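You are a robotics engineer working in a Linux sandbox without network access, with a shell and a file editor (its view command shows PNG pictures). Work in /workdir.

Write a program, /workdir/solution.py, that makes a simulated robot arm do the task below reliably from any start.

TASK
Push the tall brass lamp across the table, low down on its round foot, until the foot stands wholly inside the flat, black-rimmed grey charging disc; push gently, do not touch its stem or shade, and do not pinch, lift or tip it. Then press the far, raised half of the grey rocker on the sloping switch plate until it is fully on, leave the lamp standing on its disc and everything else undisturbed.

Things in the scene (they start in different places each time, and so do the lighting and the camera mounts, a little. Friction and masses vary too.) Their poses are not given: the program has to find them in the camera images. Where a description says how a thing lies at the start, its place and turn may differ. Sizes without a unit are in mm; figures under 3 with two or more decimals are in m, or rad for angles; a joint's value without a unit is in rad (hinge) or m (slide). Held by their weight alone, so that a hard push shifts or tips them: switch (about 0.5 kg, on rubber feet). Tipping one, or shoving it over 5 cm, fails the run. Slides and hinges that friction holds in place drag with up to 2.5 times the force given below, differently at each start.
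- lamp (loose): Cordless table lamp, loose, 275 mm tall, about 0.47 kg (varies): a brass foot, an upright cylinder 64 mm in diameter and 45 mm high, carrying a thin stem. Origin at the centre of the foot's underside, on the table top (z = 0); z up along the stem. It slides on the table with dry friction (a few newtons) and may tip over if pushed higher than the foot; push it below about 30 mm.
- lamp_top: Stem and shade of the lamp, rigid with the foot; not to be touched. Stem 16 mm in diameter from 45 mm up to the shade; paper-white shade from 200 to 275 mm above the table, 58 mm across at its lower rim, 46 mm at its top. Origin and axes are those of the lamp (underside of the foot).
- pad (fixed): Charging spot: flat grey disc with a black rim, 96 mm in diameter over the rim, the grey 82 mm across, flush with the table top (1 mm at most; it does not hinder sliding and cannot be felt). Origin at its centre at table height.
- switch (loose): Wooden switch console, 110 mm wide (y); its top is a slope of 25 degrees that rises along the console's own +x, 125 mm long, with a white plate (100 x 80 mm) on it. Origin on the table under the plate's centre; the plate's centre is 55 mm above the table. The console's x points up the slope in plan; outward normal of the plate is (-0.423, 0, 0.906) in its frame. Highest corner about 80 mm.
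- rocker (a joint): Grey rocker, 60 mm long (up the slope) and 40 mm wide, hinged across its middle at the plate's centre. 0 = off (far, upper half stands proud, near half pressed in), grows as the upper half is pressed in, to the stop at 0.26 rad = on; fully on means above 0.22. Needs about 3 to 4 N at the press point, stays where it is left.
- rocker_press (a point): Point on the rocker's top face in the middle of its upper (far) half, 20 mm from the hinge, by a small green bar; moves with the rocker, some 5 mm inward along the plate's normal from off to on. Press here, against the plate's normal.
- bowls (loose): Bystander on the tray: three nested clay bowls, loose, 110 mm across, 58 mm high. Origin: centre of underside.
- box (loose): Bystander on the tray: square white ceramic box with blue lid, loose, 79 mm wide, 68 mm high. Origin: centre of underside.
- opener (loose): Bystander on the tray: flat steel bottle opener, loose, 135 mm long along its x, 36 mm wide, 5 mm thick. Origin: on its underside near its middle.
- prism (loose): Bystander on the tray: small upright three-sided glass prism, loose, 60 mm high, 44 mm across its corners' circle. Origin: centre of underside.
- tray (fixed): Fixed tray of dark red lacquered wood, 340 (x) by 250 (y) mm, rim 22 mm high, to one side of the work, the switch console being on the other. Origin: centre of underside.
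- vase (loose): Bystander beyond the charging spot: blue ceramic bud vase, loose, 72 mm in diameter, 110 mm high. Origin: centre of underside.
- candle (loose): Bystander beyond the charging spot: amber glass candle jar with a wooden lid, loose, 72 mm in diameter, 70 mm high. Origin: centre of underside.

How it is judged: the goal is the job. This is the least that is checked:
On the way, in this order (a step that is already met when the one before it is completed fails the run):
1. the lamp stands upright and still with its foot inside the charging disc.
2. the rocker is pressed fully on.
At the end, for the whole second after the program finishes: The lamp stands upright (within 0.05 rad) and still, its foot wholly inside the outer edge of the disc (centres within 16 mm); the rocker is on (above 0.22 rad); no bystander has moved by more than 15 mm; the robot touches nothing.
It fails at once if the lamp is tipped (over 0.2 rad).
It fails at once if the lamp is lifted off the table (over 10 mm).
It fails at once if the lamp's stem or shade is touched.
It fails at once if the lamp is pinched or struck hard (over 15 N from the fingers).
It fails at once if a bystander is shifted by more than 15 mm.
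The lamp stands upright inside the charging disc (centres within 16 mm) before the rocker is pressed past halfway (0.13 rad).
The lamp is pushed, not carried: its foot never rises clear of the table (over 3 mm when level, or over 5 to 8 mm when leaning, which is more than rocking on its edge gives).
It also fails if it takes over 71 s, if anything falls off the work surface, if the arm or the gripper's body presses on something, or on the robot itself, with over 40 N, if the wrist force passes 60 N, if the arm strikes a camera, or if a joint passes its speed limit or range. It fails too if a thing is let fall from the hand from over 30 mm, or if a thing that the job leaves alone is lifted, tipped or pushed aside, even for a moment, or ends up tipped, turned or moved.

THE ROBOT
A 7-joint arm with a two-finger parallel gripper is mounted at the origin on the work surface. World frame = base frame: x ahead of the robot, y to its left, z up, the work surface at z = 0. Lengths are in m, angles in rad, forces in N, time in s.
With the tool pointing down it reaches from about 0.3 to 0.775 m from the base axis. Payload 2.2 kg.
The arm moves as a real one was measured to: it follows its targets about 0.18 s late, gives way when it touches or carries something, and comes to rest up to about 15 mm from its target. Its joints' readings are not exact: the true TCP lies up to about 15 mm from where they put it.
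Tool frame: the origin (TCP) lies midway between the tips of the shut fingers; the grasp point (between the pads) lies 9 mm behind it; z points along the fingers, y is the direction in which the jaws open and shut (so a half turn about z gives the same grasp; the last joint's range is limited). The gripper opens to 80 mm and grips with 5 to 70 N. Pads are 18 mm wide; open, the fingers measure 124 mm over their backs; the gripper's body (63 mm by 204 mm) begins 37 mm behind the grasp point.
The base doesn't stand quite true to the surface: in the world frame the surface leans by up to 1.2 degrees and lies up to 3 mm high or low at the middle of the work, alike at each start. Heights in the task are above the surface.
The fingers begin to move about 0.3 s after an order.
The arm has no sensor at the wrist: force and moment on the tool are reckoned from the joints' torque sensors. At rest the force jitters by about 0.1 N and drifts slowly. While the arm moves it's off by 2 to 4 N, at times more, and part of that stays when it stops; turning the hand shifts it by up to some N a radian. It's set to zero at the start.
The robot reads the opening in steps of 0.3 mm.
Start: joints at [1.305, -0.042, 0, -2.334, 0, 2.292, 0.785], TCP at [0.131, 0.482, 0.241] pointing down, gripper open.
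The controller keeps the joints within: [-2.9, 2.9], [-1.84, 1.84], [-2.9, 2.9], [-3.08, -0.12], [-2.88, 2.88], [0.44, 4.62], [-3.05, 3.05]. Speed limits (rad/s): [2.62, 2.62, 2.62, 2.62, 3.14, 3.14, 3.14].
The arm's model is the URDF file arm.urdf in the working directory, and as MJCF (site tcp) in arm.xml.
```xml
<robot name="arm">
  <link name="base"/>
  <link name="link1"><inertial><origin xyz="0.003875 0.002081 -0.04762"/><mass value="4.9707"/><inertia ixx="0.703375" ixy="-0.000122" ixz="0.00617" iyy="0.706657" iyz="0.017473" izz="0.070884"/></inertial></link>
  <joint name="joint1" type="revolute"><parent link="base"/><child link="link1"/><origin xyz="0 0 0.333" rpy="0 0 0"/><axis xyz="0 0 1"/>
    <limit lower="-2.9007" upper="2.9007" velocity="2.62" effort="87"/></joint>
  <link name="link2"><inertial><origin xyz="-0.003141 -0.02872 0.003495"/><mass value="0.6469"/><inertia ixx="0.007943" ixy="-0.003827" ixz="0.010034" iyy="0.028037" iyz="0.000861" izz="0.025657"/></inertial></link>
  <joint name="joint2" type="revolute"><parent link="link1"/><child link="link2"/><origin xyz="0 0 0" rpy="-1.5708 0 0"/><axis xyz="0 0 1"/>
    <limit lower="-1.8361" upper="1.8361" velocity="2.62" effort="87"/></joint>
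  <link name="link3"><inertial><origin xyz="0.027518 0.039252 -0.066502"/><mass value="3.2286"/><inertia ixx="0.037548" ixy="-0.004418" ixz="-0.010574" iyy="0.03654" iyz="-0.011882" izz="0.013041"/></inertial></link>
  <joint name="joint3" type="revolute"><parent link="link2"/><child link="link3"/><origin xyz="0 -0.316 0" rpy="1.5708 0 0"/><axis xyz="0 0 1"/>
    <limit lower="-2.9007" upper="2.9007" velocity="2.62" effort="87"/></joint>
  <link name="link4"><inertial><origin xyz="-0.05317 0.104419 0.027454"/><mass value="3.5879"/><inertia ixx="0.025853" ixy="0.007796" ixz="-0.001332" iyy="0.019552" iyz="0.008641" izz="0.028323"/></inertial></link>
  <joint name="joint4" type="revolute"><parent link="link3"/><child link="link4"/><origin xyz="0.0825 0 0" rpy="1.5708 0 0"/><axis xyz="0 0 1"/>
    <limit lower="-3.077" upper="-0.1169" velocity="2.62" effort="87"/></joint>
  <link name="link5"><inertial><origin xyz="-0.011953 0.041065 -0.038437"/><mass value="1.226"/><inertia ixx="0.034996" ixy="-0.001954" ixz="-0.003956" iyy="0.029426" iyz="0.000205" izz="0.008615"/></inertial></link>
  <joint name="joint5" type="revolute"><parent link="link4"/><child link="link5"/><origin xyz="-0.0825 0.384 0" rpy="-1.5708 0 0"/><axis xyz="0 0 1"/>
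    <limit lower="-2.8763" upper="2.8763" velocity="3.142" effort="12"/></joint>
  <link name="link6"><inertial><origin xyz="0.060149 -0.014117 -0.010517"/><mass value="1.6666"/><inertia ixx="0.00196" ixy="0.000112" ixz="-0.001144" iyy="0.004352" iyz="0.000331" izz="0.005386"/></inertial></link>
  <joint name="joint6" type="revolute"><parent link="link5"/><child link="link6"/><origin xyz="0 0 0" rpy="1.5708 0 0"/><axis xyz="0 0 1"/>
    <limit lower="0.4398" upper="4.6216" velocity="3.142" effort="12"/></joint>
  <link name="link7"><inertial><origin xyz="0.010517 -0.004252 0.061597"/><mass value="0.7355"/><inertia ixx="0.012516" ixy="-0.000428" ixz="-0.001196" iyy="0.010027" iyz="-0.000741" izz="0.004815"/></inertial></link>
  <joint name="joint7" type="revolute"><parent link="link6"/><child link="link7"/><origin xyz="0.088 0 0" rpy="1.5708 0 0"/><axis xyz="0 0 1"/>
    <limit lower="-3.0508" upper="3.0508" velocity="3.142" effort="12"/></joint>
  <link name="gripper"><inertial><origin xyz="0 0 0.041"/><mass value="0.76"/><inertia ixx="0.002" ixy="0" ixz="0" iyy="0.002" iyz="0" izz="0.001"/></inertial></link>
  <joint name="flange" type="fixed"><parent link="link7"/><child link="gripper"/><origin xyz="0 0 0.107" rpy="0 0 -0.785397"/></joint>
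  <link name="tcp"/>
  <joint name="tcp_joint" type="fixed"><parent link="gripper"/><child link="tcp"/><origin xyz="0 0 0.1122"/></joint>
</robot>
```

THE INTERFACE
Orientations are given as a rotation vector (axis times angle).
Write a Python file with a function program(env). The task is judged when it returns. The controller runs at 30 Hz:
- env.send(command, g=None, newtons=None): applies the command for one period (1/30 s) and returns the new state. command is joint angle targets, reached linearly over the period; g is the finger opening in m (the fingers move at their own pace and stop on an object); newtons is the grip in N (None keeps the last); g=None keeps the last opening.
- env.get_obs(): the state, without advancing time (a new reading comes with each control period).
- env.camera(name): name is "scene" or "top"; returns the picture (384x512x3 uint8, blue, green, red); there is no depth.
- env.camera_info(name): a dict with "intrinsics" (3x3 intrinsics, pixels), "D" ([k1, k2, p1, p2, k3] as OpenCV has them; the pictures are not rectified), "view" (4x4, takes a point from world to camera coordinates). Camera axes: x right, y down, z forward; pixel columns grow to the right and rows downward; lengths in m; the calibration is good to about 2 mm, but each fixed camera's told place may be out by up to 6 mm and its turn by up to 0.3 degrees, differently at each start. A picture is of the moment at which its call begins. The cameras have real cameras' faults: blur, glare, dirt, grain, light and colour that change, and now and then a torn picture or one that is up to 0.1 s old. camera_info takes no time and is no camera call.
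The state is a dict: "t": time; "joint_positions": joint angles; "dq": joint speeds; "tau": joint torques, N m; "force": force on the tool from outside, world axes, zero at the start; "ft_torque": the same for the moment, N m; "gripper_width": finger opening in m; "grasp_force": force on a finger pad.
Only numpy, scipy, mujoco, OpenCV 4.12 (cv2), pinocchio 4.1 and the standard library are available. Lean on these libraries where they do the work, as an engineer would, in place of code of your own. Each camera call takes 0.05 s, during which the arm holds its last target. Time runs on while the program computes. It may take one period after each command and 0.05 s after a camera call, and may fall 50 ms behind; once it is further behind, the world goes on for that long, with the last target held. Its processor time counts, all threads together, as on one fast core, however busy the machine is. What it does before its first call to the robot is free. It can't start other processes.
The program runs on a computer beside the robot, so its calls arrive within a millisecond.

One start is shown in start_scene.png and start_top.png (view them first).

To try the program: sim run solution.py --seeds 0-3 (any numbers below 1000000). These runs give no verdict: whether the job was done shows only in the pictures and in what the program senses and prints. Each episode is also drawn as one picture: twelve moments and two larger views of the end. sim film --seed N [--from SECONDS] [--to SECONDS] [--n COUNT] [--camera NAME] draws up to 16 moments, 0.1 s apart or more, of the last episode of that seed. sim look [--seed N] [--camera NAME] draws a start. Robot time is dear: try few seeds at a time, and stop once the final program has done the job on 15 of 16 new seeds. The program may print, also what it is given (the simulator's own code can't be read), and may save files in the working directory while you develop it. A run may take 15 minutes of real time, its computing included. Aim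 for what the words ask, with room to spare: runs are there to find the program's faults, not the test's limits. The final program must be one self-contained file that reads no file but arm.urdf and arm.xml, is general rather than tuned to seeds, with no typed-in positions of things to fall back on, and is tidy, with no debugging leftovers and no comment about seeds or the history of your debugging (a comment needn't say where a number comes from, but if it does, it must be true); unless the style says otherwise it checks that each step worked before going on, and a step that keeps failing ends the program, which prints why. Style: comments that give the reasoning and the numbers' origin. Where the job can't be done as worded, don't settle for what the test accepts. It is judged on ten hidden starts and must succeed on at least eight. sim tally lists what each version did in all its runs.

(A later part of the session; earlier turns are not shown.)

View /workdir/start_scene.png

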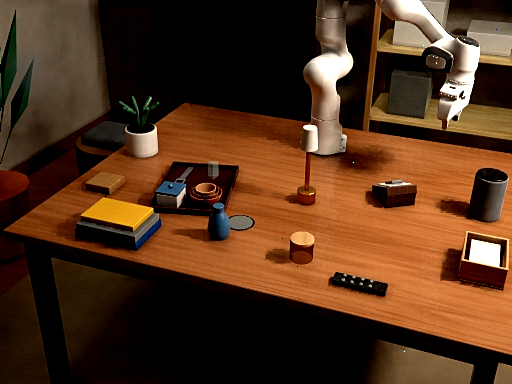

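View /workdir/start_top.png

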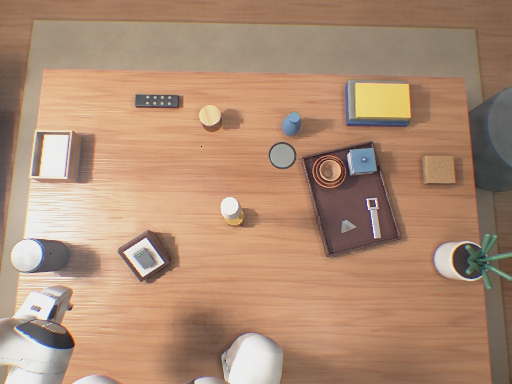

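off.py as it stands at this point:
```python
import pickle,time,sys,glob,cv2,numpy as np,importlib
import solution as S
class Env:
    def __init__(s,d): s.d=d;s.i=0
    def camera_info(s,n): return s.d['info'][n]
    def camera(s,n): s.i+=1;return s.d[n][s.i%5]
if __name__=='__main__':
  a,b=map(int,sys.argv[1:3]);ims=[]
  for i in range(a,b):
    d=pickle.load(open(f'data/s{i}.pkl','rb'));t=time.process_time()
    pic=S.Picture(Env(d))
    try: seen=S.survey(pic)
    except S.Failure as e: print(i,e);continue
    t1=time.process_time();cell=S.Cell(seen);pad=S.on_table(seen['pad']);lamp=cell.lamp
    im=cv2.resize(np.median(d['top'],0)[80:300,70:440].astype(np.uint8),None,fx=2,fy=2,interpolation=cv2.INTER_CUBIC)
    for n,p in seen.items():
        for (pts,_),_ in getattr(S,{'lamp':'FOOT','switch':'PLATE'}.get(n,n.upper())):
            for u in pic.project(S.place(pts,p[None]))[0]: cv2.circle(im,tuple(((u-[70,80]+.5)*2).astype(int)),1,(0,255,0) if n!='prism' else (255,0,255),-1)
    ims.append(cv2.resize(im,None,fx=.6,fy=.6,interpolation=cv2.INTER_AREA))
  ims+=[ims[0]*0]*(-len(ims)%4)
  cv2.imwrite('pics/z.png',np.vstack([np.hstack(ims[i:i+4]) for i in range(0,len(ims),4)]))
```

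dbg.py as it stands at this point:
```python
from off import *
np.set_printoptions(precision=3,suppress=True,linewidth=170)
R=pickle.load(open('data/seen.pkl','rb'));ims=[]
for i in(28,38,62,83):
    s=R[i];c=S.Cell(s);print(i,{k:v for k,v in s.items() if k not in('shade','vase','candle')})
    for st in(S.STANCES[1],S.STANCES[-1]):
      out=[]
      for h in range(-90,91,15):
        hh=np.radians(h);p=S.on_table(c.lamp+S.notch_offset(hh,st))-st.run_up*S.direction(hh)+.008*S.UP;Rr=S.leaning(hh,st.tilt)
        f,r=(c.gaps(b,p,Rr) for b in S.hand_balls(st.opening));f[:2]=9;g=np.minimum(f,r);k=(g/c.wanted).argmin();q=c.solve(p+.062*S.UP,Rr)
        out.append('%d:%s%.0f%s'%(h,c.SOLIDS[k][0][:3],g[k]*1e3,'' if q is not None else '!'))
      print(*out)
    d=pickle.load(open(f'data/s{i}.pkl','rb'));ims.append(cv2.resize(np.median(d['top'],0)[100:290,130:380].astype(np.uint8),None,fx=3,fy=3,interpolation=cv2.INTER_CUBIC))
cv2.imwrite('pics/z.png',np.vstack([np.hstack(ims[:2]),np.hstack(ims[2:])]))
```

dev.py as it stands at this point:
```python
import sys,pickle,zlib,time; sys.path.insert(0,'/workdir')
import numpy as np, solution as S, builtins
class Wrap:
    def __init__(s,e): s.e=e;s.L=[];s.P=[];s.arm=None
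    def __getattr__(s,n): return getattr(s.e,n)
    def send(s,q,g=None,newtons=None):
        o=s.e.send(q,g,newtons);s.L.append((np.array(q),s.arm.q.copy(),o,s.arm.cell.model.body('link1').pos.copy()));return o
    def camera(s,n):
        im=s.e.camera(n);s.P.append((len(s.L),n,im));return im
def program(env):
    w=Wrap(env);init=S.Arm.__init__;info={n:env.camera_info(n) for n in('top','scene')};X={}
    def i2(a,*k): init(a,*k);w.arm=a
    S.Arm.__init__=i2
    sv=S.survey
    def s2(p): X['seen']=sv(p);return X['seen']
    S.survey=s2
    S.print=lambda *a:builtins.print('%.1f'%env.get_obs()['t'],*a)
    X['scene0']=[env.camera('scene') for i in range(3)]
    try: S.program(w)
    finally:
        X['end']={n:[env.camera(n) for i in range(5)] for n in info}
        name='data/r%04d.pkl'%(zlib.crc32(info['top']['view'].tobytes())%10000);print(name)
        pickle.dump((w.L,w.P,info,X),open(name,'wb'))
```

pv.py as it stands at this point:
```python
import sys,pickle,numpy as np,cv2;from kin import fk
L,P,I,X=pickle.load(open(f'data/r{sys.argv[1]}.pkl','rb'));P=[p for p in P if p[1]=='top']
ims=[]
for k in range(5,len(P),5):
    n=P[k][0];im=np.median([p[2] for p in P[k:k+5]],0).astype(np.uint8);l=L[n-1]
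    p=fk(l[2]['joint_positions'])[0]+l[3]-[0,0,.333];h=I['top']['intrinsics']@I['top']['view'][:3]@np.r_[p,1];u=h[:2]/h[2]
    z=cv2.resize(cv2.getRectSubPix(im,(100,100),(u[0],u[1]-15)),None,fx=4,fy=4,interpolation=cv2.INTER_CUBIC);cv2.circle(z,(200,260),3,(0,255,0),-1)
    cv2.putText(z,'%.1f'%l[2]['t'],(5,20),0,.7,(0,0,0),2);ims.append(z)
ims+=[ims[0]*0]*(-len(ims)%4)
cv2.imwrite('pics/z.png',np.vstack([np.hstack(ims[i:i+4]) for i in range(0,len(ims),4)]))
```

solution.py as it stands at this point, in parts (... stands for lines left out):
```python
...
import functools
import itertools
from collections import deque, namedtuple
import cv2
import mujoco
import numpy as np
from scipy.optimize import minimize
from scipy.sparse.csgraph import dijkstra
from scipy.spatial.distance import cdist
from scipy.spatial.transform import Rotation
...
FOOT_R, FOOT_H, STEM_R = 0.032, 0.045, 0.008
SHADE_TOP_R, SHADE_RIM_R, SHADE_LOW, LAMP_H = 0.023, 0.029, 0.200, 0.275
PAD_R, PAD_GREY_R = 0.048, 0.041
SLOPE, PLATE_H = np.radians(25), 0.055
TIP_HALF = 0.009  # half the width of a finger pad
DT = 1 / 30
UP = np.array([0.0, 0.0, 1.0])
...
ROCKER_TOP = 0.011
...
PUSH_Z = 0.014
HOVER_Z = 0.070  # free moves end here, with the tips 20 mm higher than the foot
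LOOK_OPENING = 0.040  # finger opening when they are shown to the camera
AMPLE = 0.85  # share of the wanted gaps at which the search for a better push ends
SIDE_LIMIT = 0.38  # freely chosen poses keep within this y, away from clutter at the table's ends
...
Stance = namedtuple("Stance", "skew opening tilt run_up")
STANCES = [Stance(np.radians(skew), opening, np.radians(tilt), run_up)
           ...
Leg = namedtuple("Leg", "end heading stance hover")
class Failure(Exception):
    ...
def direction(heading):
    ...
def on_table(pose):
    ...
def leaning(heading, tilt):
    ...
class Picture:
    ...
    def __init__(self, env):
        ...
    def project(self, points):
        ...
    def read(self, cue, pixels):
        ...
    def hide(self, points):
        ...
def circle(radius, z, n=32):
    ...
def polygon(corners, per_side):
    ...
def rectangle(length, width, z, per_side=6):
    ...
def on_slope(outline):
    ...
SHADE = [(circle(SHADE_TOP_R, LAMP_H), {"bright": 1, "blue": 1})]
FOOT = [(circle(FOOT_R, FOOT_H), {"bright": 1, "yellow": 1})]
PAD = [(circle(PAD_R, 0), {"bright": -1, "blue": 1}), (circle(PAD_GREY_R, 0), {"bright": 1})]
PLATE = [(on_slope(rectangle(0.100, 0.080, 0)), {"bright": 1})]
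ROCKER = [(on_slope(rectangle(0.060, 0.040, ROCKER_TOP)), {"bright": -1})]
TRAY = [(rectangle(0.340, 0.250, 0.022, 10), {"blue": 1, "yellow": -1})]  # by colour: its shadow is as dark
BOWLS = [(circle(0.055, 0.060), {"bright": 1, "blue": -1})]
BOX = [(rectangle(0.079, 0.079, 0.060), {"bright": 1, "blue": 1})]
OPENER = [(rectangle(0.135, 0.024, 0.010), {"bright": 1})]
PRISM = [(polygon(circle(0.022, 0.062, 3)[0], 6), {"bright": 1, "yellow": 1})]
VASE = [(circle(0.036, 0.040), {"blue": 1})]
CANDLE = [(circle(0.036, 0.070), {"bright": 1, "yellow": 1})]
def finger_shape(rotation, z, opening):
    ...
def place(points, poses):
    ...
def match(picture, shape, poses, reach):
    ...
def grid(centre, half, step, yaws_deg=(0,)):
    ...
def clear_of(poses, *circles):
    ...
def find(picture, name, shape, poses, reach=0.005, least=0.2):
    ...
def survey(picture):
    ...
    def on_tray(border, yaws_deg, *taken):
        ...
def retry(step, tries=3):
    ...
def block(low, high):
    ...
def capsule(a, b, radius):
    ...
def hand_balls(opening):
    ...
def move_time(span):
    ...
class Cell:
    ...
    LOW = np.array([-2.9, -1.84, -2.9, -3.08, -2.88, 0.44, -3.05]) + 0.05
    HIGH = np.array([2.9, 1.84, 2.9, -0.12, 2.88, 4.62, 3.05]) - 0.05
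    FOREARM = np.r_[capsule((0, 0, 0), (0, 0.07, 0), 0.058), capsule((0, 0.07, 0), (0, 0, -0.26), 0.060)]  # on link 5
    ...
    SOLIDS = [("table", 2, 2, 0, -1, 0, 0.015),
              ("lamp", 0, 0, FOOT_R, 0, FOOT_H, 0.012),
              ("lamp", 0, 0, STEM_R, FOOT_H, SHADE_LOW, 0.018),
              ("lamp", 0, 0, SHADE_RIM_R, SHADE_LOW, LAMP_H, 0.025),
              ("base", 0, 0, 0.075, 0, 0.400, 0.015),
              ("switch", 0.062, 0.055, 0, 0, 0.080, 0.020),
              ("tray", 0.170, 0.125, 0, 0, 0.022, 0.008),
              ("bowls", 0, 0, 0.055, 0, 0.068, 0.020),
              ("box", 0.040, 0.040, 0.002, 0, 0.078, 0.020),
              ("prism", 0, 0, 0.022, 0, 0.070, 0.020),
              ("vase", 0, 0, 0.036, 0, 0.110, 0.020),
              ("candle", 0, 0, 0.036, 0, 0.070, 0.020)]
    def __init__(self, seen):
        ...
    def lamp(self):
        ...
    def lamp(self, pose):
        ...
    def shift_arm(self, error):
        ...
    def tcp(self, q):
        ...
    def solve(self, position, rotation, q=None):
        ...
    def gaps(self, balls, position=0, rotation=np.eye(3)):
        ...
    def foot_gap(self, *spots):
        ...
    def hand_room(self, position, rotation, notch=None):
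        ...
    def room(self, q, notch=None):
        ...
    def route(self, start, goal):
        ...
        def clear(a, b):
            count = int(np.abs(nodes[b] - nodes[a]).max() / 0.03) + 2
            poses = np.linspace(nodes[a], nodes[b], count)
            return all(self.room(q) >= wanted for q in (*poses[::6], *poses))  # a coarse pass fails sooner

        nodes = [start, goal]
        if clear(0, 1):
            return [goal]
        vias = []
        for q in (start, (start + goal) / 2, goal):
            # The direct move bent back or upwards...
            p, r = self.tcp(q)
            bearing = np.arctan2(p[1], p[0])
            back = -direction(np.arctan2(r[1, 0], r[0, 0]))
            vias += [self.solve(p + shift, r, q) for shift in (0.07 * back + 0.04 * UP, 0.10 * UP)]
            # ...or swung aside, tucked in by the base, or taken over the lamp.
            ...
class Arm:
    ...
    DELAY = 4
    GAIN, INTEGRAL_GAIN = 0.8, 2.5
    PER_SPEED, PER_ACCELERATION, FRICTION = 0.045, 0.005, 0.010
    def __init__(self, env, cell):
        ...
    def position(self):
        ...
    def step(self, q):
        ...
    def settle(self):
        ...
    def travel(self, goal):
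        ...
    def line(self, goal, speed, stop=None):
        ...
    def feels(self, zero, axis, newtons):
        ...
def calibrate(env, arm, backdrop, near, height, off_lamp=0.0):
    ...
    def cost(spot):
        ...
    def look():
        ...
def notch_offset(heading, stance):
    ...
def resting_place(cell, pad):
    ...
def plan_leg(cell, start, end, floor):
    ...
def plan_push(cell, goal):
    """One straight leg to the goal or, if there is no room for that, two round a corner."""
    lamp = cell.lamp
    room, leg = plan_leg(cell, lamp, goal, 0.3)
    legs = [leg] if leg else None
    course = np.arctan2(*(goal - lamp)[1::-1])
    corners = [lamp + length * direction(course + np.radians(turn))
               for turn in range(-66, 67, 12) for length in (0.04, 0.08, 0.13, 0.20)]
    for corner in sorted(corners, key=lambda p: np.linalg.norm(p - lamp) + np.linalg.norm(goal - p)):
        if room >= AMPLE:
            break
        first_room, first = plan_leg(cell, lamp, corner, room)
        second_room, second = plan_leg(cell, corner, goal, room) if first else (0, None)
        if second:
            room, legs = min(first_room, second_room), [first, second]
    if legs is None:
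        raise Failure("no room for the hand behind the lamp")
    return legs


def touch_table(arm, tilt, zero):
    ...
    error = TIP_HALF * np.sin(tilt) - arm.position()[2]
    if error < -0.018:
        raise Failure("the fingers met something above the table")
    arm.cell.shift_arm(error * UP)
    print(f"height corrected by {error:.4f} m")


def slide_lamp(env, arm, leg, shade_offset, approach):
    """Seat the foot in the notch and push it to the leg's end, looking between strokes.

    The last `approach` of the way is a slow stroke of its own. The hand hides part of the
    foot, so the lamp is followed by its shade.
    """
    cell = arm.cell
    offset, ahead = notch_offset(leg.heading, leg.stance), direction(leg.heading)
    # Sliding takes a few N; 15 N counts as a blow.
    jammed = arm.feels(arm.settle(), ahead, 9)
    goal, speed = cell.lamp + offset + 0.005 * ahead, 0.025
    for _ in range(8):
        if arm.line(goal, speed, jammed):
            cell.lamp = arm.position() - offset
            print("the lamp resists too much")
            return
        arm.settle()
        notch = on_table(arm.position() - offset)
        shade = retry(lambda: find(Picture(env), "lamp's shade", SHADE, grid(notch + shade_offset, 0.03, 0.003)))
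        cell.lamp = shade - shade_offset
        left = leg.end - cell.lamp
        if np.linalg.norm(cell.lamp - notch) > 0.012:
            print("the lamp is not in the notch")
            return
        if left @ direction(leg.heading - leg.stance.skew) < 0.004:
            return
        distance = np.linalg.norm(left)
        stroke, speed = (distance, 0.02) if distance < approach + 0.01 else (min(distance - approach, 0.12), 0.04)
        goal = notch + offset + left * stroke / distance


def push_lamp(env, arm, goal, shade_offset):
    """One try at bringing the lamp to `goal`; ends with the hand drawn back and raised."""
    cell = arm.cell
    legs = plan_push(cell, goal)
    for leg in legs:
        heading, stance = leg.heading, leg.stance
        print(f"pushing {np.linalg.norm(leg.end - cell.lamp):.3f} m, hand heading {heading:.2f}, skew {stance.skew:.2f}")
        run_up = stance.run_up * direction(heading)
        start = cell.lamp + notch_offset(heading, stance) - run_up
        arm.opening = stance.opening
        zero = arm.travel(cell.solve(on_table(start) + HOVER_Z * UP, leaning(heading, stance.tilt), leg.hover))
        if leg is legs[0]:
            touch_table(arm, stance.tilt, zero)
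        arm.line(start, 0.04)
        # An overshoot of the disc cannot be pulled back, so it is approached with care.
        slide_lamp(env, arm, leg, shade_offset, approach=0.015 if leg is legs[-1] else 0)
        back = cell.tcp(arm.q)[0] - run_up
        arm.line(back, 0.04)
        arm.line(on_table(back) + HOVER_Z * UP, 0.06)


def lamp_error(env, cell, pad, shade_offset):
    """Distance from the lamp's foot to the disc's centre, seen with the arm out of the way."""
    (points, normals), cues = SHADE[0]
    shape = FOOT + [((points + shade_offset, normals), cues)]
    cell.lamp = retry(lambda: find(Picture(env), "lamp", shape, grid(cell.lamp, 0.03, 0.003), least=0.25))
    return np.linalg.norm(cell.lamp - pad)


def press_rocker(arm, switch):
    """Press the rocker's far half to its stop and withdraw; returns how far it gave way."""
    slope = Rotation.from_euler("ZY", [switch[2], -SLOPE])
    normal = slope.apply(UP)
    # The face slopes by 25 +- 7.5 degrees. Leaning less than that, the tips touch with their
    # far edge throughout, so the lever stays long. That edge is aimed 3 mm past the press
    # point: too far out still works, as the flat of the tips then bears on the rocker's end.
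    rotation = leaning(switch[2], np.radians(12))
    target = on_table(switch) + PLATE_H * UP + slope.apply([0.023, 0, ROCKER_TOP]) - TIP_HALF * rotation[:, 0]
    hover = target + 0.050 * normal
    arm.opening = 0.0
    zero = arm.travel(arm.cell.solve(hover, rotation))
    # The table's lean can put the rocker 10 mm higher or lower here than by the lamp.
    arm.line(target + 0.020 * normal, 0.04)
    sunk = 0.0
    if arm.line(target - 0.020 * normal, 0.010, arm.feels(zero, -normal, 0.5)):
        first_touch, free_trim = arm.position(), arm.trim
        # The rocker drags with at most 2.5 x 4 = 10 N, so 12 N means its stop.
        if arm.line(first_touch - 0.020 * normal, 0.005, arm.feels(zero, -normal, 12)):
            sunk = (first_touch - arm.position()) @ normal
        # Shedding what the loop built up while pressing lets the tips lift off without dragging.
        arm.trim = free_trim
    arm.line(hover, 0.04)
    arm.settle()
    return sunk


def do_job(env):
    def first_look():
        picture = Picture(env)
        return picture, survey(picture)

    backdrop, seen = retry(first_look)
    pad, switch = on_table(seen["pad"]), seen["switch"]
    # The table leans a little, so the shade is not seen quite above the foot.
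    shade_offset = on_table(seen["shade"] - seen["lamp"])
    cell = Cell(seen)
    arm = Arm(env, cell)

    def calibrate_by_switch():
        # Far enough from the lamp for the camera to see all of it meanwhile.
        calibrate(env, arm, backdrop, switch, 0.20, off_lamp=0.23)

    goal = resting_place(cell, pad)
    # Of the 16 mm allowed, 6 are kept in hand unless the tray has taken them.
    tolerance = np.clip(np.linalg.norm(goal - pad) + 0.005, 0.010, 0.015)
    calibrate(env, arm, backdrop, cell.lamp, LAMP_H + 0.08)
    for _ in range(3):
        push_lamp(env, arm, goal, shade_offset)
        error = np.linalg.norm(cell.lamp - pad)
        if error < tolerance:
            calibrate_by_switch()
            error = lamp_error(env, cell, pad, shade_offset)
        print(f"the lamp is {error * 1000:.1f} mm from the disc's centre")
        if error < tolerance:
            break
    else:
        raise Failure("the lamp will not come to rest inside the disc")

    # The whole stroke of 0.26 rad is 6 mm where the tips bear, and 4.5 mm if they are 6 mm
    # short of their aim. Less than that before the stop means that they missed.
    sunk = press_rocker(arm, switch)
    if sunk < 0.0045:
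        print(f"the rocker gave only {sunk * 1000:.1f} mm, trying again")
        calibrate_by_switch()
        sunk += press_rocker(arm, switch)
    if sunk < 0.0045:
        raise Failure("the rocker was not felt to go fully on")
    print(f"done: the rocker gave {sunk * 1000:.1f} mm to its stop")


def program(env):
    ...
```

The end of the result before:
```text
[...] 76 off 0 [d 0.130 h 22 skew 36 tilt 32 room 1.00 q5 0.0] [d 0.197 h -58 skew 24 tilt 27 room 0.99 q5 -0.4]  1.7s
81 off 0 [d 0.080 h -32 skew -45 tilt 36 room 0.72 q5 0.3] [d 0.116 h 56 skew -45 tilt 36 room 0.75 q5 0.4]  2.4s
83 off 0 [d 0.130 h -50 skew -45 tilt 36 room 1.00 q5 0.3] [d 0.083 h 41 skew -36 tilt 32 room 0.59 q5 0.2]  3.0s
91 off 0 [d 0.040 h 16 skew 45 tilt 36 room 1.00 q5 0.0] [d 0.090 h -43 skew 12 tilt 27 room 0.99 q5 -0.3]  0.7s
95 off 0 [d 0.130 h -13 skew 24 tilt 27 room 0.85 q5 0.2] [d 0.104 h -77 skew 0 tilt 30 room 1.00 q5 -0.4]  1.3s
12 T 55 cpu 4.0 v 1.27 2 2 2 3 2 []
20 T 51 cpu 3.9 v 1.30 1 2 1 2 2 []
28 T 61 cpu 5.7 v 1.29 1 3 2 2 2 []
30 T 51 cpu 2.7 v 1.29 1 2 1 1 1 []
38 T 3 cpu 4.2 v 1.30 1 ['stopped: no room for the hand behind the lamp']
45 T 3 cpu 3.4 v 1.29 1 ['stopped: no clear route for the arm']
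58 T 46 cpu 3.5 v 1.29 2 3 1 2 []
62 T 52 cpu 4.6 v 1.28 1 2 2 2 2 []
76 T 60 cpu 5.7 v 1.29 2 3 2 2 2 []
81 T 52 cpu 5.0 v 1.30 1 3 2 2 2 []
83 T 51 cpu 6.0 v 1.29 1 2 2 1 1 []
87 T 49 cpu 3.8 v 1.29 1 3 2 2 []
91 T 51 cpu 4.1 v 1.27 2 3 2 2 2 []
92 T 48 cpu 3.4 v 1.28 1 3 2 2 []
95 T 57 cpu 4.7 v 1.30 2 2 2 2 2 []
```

```bash
cd /workdir; export OMP_NUM_THREADS=1; cat > dbg.py <<'E'
from off import *
np.set_printoptions(precision=2,suppress=True,linewidth=170)
R=pickle.load(open('data/seen.pkl','rb'))
s=R[38];c=S.Cell(s);g=S.resting_place(c,S.on_table(s['pad']));l=c.lamp;print(g,s['vase'],s['candle'],c.foot_gap(g));co=np.arctan2(*(g-l)[1::-1])
for t in(6,18,30,42):
  for L in(.13,.2,.25):
    k=l+L*S.direction(co+np.radians(t));print(t,L,k,S.plan_leg(c,l,k,0.01)[0],S.plan_leg(c,k,g,0.01)[0])
s=R[45];c=S.Cell(s);leg=S.plan_push(c,S.on_table(s['pad']))[0];q=leg.hover;print(q,c.room(q),s['prism'],c.lamp,c.tcp(q)[0])
for t in(.5,-.5): print([round(c.room(q+t*u*np.eye(7)[0]),2) for u in np.linspace(0,1,8)])
p,r=c.tcp(q)
for sh in(-.07*S.direction(leg.heading)+.04*S.UP,.1*S.UP,-.04*S.direction(leg.heading)+.04*S.UP):
    v=c.solve(p+sh,r,q);print(v,v is not None and np.array([c.room(x) for x in np.linspace(q,v,6)]))
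E
python3 dbg.py
```

```text
[ 0.67 -0.09  0.  ] [ 0.74 -0.18  0.  ] [0.74 0.18 0.  ] 0.003968732428353189
6 0.13 [ 0.55 -0.06  0.  ] 1.0 0.01
6 0.2 [ 0.62 -0.06  0.  ] 1.0 0.01
6 0.25 [ 0.67 -0.06  0.  ] 0.01 1.0
18 0.13 [ 0.55 -0.04  0.  ] 1.0 0.01
18 0.2 [ 0.62 -0.02  0.  ] 1.0 0.01
18 0.25 [ 0.67 -0.01  0.  ] 1.0 0.8569684715793444
30 0.13 [ 0.54 -0.01  0.  ] 1.0 0.01
30 0.2 [0.6  0.02 0.  ] 1.0 0.01
30 0.25 [0.65 0.04 0.  ] 1.0 0.4334329392968127
42 0.13 [0.53 0.01 0.  ] 1.0 0.01
42 0.2 [0.58 0.05 0.  ] 1.0 0.01
42 0.25 [0.62 0.08 0.  ] 1.0 0.525895900486795
[-1.84  0.59  1.11 -2.8  -0.22  3.15 -0.47] 1.9207967295160817 [ 0.35 -0.31  1.44] [ 0.43 -0.12  0.  ] [ 0.38 -0.15  0.07]
[np.float64(1.92), np.float64(0.93), np.float64(0.0), np.float64(-0.49), np.float64(-1.21), np.float64(-1.33), np.float64(-0.54), np.float64(0.39)]
[np.float64(1.92), np.float64(1.31), np.float64(1.2), np.float64(1.02), np.float64(0.33), np.float64(0.62), np.float64(1.9), np.float64(3.21)]
[-2.41  0.59  1.46 -2.88 -0.3   2.92 -0.54] [1.92 2.24 2.2  2.42 2.82 3.2 ]
[-2.45  0.58  1.77 -2.84 -0.22  2.84 -0.34] [1.92 1.79 1.29 0.86 0.83 0.98]
[-2.28  0.57  1.43 -2.86 -0.26  2.97 -0.48] [1.92 2.21 2.51 2.62 2.76 2.92]
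```

```bash
cd /workdir; export OMP_NUM_THREADS=1; python3 - <<'E'
s=open('solution.py').read()
s=s.replace("(0.04, 0.08, 0.13, 0.20)]","(0.04, 0.08, 0.13, 0.19, 0.25)]")
s=s.replace('''            bearing = np.arctan2(p[1], p[0])
            back = -direction(np.arctan2(r[1, 0], r[0, 0]))
            vias += [self.solve(p + shift, r, q) for shift in (0.07 * back + 0.04 * UP, 0.10 * UP)]
''','''            bearing, heading = np.arctan2(p[1], p[0]), np.arctan2(r[1, 0], r[0, 0])
            vias += [self.solve(p - back * direction(heading) + up * UP, rotation, q)
                     for back, up, rotation in ((0.07, 0.04, r), (0, 0.10, r), (0.12, 0.12, leaning(heading, 0)))]
''')
open('solution.py','w').write(s)
E
for k in 0 25 50 75; do python3 dry.py $k $((k+25)) > d$k.log & done; wait; cat d0.log d25.log d50.log d75.log | awk '$3>44 || /stopped/'
```

```text
12 T 55 cpu 3.9 v 1.27 2 2 2 3 2 []
20 T 52 cpu 3.7 v 1.30 1 2 1 2 2 []
28 T 62 cpu 5.1 v 1.29 1 3 3 2 2 []
30 T 51 cpu 2.7 v 1.29 1 2 1 1 1 []
38 T 58 cpu 6.7 v 1.30 1 3 2 2 2 []
45 T 50 cpu 5.0 v 1.29 1 4 2 2 []
58 T 46 cpu 3.7 v 1.29 2 3 1 2 []
62 T 52 cpu 5.0 v 1.28 1 2 2 2 2 []
76 T 60 cpu 5.9 v 1.29 2 3 2 2 2 []
81 T 52 cpu 4.9 v 1.30 1 3 2 2 2 []
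83 T 51 cpu 6.4 v 1.29 1 2 2 1 1 []
87 T 49 cpu 4.0 v 1.29 1 3 2 2 []
91 T 51 cpu 4.1 v 1.27 2 3 2 2 2 []
92 T 48 cpu 3.4 v 1.28 1 3 2 2 []
95 T 57 cpu 4.7 v 1.30 2 2 2 2 2 []
```

```bash
cd /workdir; export OMP_NUM_THREADS=1; python3 - <<'E'
s=open('dev.py').read()
s=s.replace("s.arm.cell.model.body('link1').pos.copy()))","s.arm.cell.model.body('link1').pos.copy(),s.phase,s.arm.cell.lamp))").replace("s.arm=None","s.arm=None;s.phase='free'")
s=s.replace("    S.print=","""    def tag(n):
        f=getattr(S,n)
        def g(*a,**k):
            w.phase=n
            if n=='slide_lamp': X.setdefault('legs',[]).append((len(w.L),tuple(a[2].stance),a[2].heading))
            try: return f(*a,**k)
            finally: w.phase='after_'+n
        setattr(S,n,g)
    for n in('touch_table','slide_lamp','press_rocker','calibrate'): tag(n)
    S.print=""")
open('dev.py','w').write(s)
E
cat > rep.py <<'E'
import sys,re,pickle,itertools,numpy as np,cv2,solution as S
from off import Env
def pr(I,p):
    V=I['view'];return cv2.projectPoints(np.atleast_2d(p).astype(float),cv2.Rodrigues(V[:3,:3])[0],V[:3,3],I['intrinsics'],I['D'])[0][:,0]
def crop(ims,u,n,s): return cv2.resize(cv2.getRectSubPix(np.median(ims,0).astype(np.uint8),(n,n),tuple(u)),None,fx=s,fy=s,interpolation=cv2.INTER_CUBIC)
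rows=[]
for seed,f in re.findall(r'seed (\d+): ran.*?(data/r\d+.pkl)',open(sys.argv[1]).read(),re.S):
    L,P,I,X=pickle.load(open(f,'rb'));seen=X['seen'];c=S.Cell(seen);G=np.full(len(c.SOLIDS),9.);zs=[];txt=''
    for k,l in enumerate(L):
        c.model.body('link1').pos=l[3];c.lamp=l[5];o=l[2];p,r=c.tcp(o['joint_positions']);lk=c.data.body('link5')
        fi,re_=(c.gaps(b,p,r) for b in S.hand_balls(round(o['gripper_width'],3)));g=np.minimum(re_,c.gaps(c.FOREARM,lk.xpos,lk.xmat.reshape(3,3)));fi[:2]=9;g=np.minimum(g,fi)
        if l[4]=='slide_lamp':
            g[1:4]=9
            if o['grasp_force']>0: zs.append(p[2])
        if l[4]=='press_rocker': g[5]=9
        G=np.minimum(G,g)
    for ph,grp in itertools.groupby(L,key=lambda l:l[4]):
        F=[l[2]['grasp_force'] for l in grp]
        if max(F)>0: txt+='%s %.1fN(%d) '%(ph,max(F),np.sum(np.array(F)>0))
    p0=S.Picture(Env({'info':I,'top':[p[2] for p in P if p[1]=='top'][:5]}));p1=S.Picture(Env({'info':I,'top':X['end']['top']}));mv={}
    for n in('bowls','box','prism','vase','candle'):
        try:
            g=S.grid(seen[n],.01,.002,[np.degrees(seen[n][2])]);a,b=(S.find(p,n,getattr(S,n.upper()),g,least=.1) for p in(p0,p1));mv[n]=round(1e3*np.linalg.norm(a-b),1)
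        except S.Failure: mv[n]='hid'
    print(seed,txt,'\n   push z %.0f..%.0f'%(min(zs or [0])*1e3,max(zs or [0])*1e3),'gaps',{s[0]+str(i):round(g*1e3) for i,(s,g) in enumerate(zip(c.SOLIDS,G)) if g<.03},'moved',{k:str(v) for k,v in mv.items()})
    u=pr(I['scene'],np.r_[seen['switch'][:2],.05])[0];pad=S.on_table(seen['pad'])
    r=np.hstack([crop(X['scene0'],u,50,4),crop(X['end']['scene'],u,50,4),crop(X['end']['top'],pr(I['top'],pad)[0],50,4),crop(X['end']['scene'],pr(I['scene'],pad+[0,0,.02])[0],50,4)]);cv2.putText(r,seed,(3,18),0,.6,(0,255,0),2);rows.append(r)
rows+=[rows[0]*0]*(len(rows)%2)
cv2.imwrite('pics/z.png',np.vstack([np.hstack(rows[i:i+2]) for i in range(0,len(rows),2)]))
E
for k in 42 92 22 28; do sim run dev.py --seeds $k; done > run.log; grep -v -e drawn -e '^1 run' run.log; python3 rep.py run.log
```

View /workdir/pics/z.png

```text
seed 42: ran (41.56 s, 0.69 s of it while the program computed)
  peaks (forces smoothed over 0.04 s; joint_speed as a share of its limit): {'wrist_N': 12.98, 'joint_speed': 0.4}
  printed:
    4.5 fingertips corrected by [-0.003  -0.0006] m
    4.5 pushing 0.140 m, hand heading 0.41, skew -0.79
    12.3 height corrected by -0.0038 m
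    28.2 fingertips corrected by [0.0013 0.001 ] m
    28.4 the lamp is 0.9 mm from the disc's centre
    39.8 done: the rocker gave 6.3 mm to its stop
    data/r9791.pkl
seed 92: ran (51.86 s, 0.82 s of it while the program computed)
  peaks (forces smoothed over 0.04 s; joint_speed as a share of its limit): {'wrist_N': 13.12, 'joint_speed': 0.44}
  printed:
    4.5 fingertips corrected by [-0.01    0.0063] m
    4.5 pushing 0.325 m, hand heading 0.60, skew -0.21
    13.4 height corrected by -0.0037 m
    37.7 fingertips corrected by [ 0.0027 -0.0041] m
    37.9 the lamp is 0.3 mm from the disc's centre
    50.1 done: the rocker gave 5.8 mm to its stop
    data/r6774.pkl
seed 22: ran (61.24 s, 0.78 s of it while the program computed)
  peaks (forces smoothed over 0.04 s; joint_speed as a share of its limit): {'wrist_N': 13.52, 'joint_speed': 0.45}
  printed:
    4.9 fingertips corrected by [-0.0084 -0.0027] m
    4.9 pushing 0.116 m, hand heading 0.81, skew 0.63
    11.8 height corrected by -0.0024 m
    16.0 the lamp is not in the notch
    18.5 the lamp is 135.5 mm from the disc's centre
    18.5 pushing 0.134 m, hand heading 0.94, skew 0.79
    23.2 height corrected by 0.0006 m
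    27.3 the lamp is not in the notch
    29.8 the lamp is 112.2 mm from the disc's centre
    29.8 pushing 0.111 m, hand heading 0.89, skew 0.79
    34.3 height corrected by -0.0001 m
    47.9 fingertips corrected by [0.0006 0.0024] m
    48.2 the lamp is 8.6 mm from the disc's centre
    59.4 done: the rocker gave 6.7 mm to its stop
    data/r7662.pkl
seed 28: stopped at 71.00 s: out of time (71.0 s, 1.02 s of it while the program computed)
  peaks (forces smoothed over 0.04 s; joint_speed as a share of its limit): {'wrist_N': 57.2, 'joint_speed': 0.5}
  printed:
    4.0 fingertips corrected by [-0.0083  0.0033] m
    4.2 pushing 0.250 m, hand heading 0.75, skew 0.79
    11.2 height corrected by -0.0030 m
    23.5 the lamp is not in the notch
    26.0 pushing 0.168 m, hand heading -1.11, skew 0.79
    35.0 the lamp is not in the notch
    37.5 the lamp is 178.5 mm from the disc's centre
    37.5 pushing 0.178 m, hand heading -1.23, skew 0.63
    42.4 height corrected by 0.0013 m
    60.4 trying again: the hand moved during the picture
    60.6 fingertips corrected by [ 0.0006 -0.0019] m
    60.9 the lamp is 0.9 mm from the disc's centre
42 touch_table 1.1N(3) after_touch_table 1.3N(18) slide_lamp 1.0N(199) after_slide_lamp 0.5N(20) press_rocker 6.4N(89)  
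   push z 12..17 gaps {'table0': 23, 'lamp1': 14, 'lamp2': 14, 'switch5': 21} moved {'bowls': '0.3', 'box': '0.2', 'prism': '0.0', 'vase': '0.6', 'candle': '0.0'}
92 touch_table 1.2N(2) after_touch_table 2.5N(16) slide_lamp 1.4N(390) after_slide_lamp 0.6N(19) press_rocker 6.5N(88)  
   push z 13..16 gaps {'table0': 28, 'lamp1': 18, 'lamp2': 18, 'tray6': 8} moved {'bowls': '0.0', 'box': '0.1', 'prism': '0.2', 'vase': '0.1', 'candle': '0.3'}
22 touch_table 1.1N(2) after_touch_table 1.7N(16) slide_lamp 0.5N(33) after_slide_lamp 0.0N(8) touch_table 1.0N(2) after_touch_table 1.6N(15) slide_lamp 0.6N(30) after_slide_lamp 0.4N(17) touch_table 1.2N(3) after_touch_table 1.6N(16) slide_lamp 0.8N(176) after_slide_lamp 0.3N(21) press_rocker 6.6N(96)  
   push z 13..16 gaps {'table0': 23, 'lamp1': 10, 'lamp2': 2, 'lamp3': 23, 'tray6': 27, 'box8': 26} moved {'bowls': '0.2', 'box': '0.2', 'prism': '0.0', 'vase': '0.1', 'candle': '1.7'}
```

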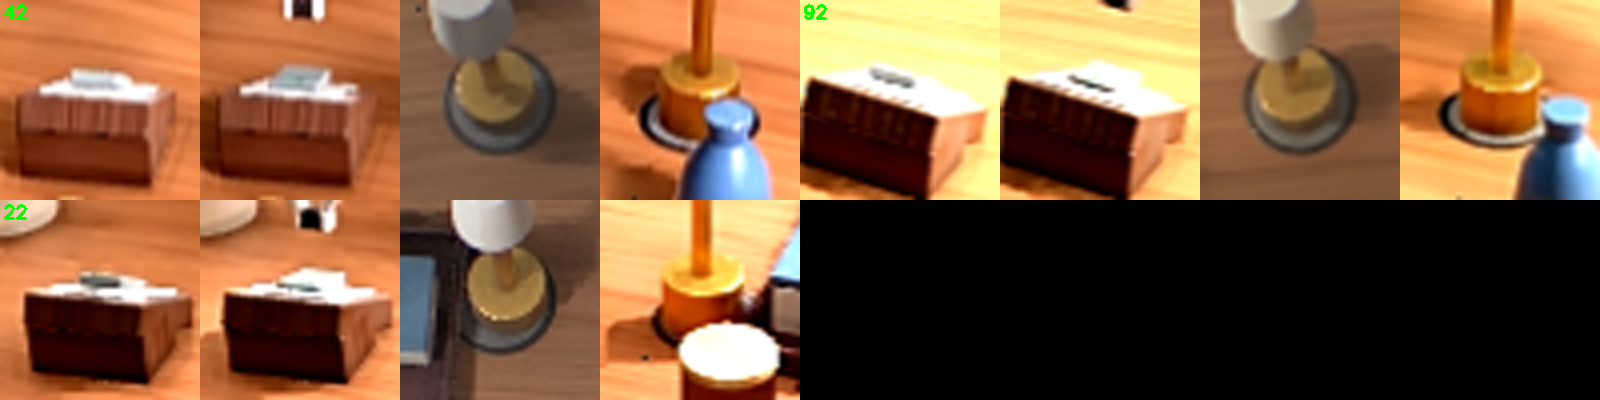

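```bash
cd /workdir; python3 pv.py 7662; ls -t data | head -4; sim film --seed 28 --from 11 --to 41 --n 16 --camera top; cp $(ls -t pics/*.png | head -1) pics/a.png;  sim film --seed 28 --from 11 --to 41 --n 16;  cp $(ls -t pics/*.png | head -1) pics/b.png
```

View /workdir/pics/z.png

View /workdir/pics/a.png

View /workdir/pics/b.png

```text
r7662.pkl
r6774.pkl
r9791.pkl
ref99.npy
picture: /workdir/pics/part_0_28.png
picture: /workdir/pics/part_1_28.png
```

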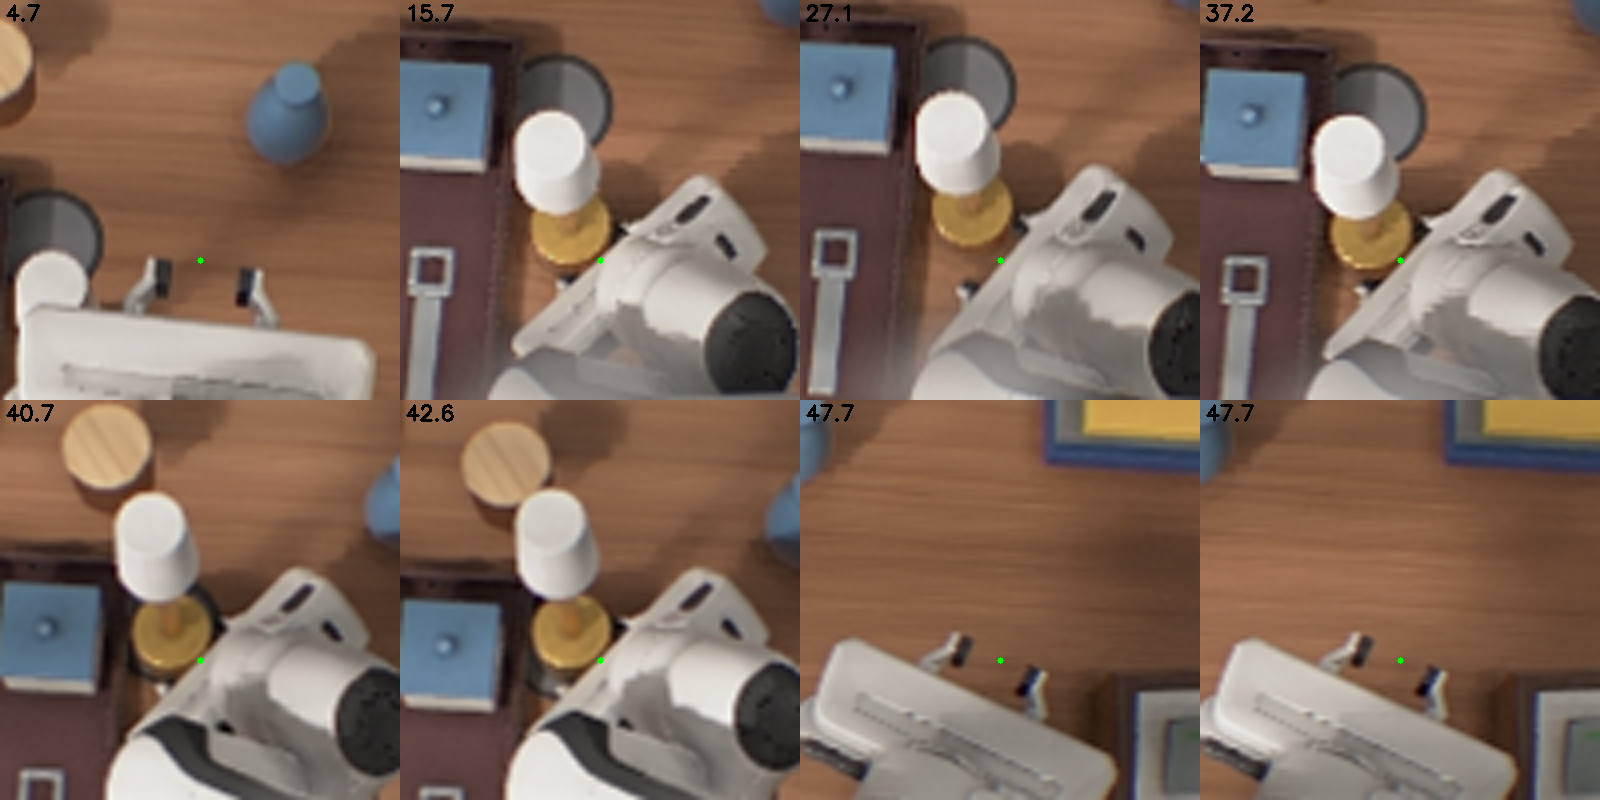

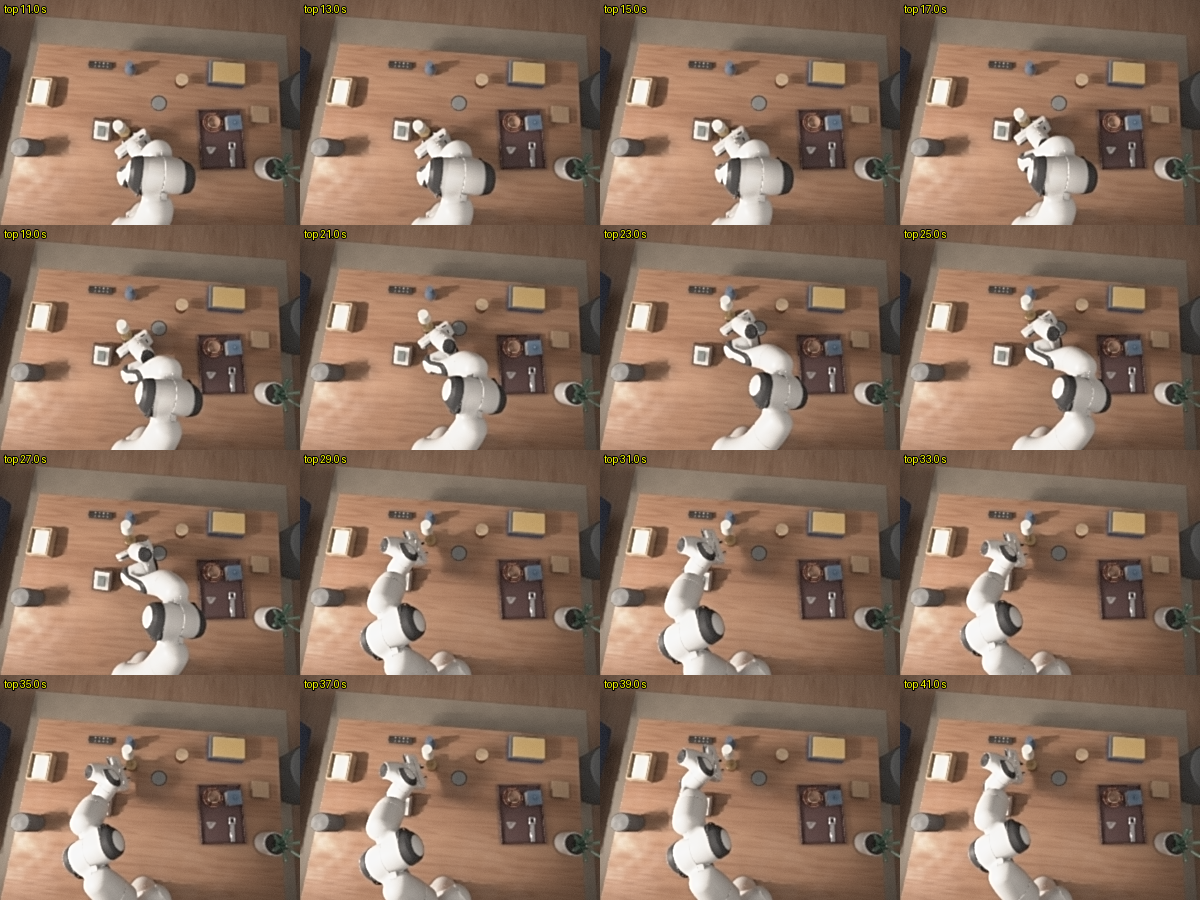

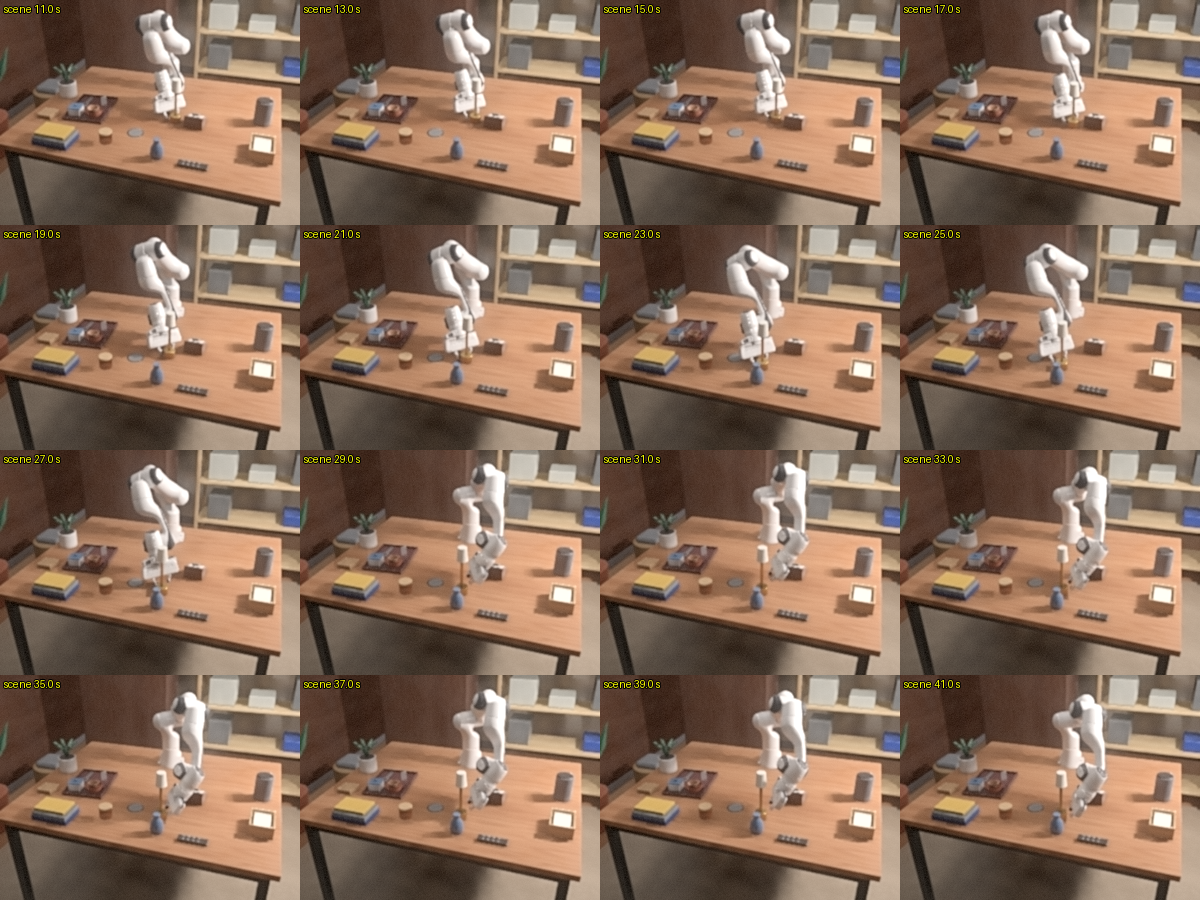

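```bash
cd /workdir; sim film --seed 28 --from 29.5 --to 35 --n 6; cp $(ls -t pics/*.png | head -1) pics/a.png; sim film --seed 28 --from 54 --to 71 --n 9;  cp $(ls -t pics/*.png | head -1) pics/b.png; python3 -c "
import cv2,numpy as np
a=cv2.imread('pics/a.png');print(a.shape,cv2.imread('pics/b.png').shape)"
```

View /workdir/pics/a.png

View /workdir/pics/b.png

```text
picture: /workdir/pics/part_2_28.png
picture: /workdir/pics/part_3_28.png
(600, 1200, 3) (900, 1200, 3)
```

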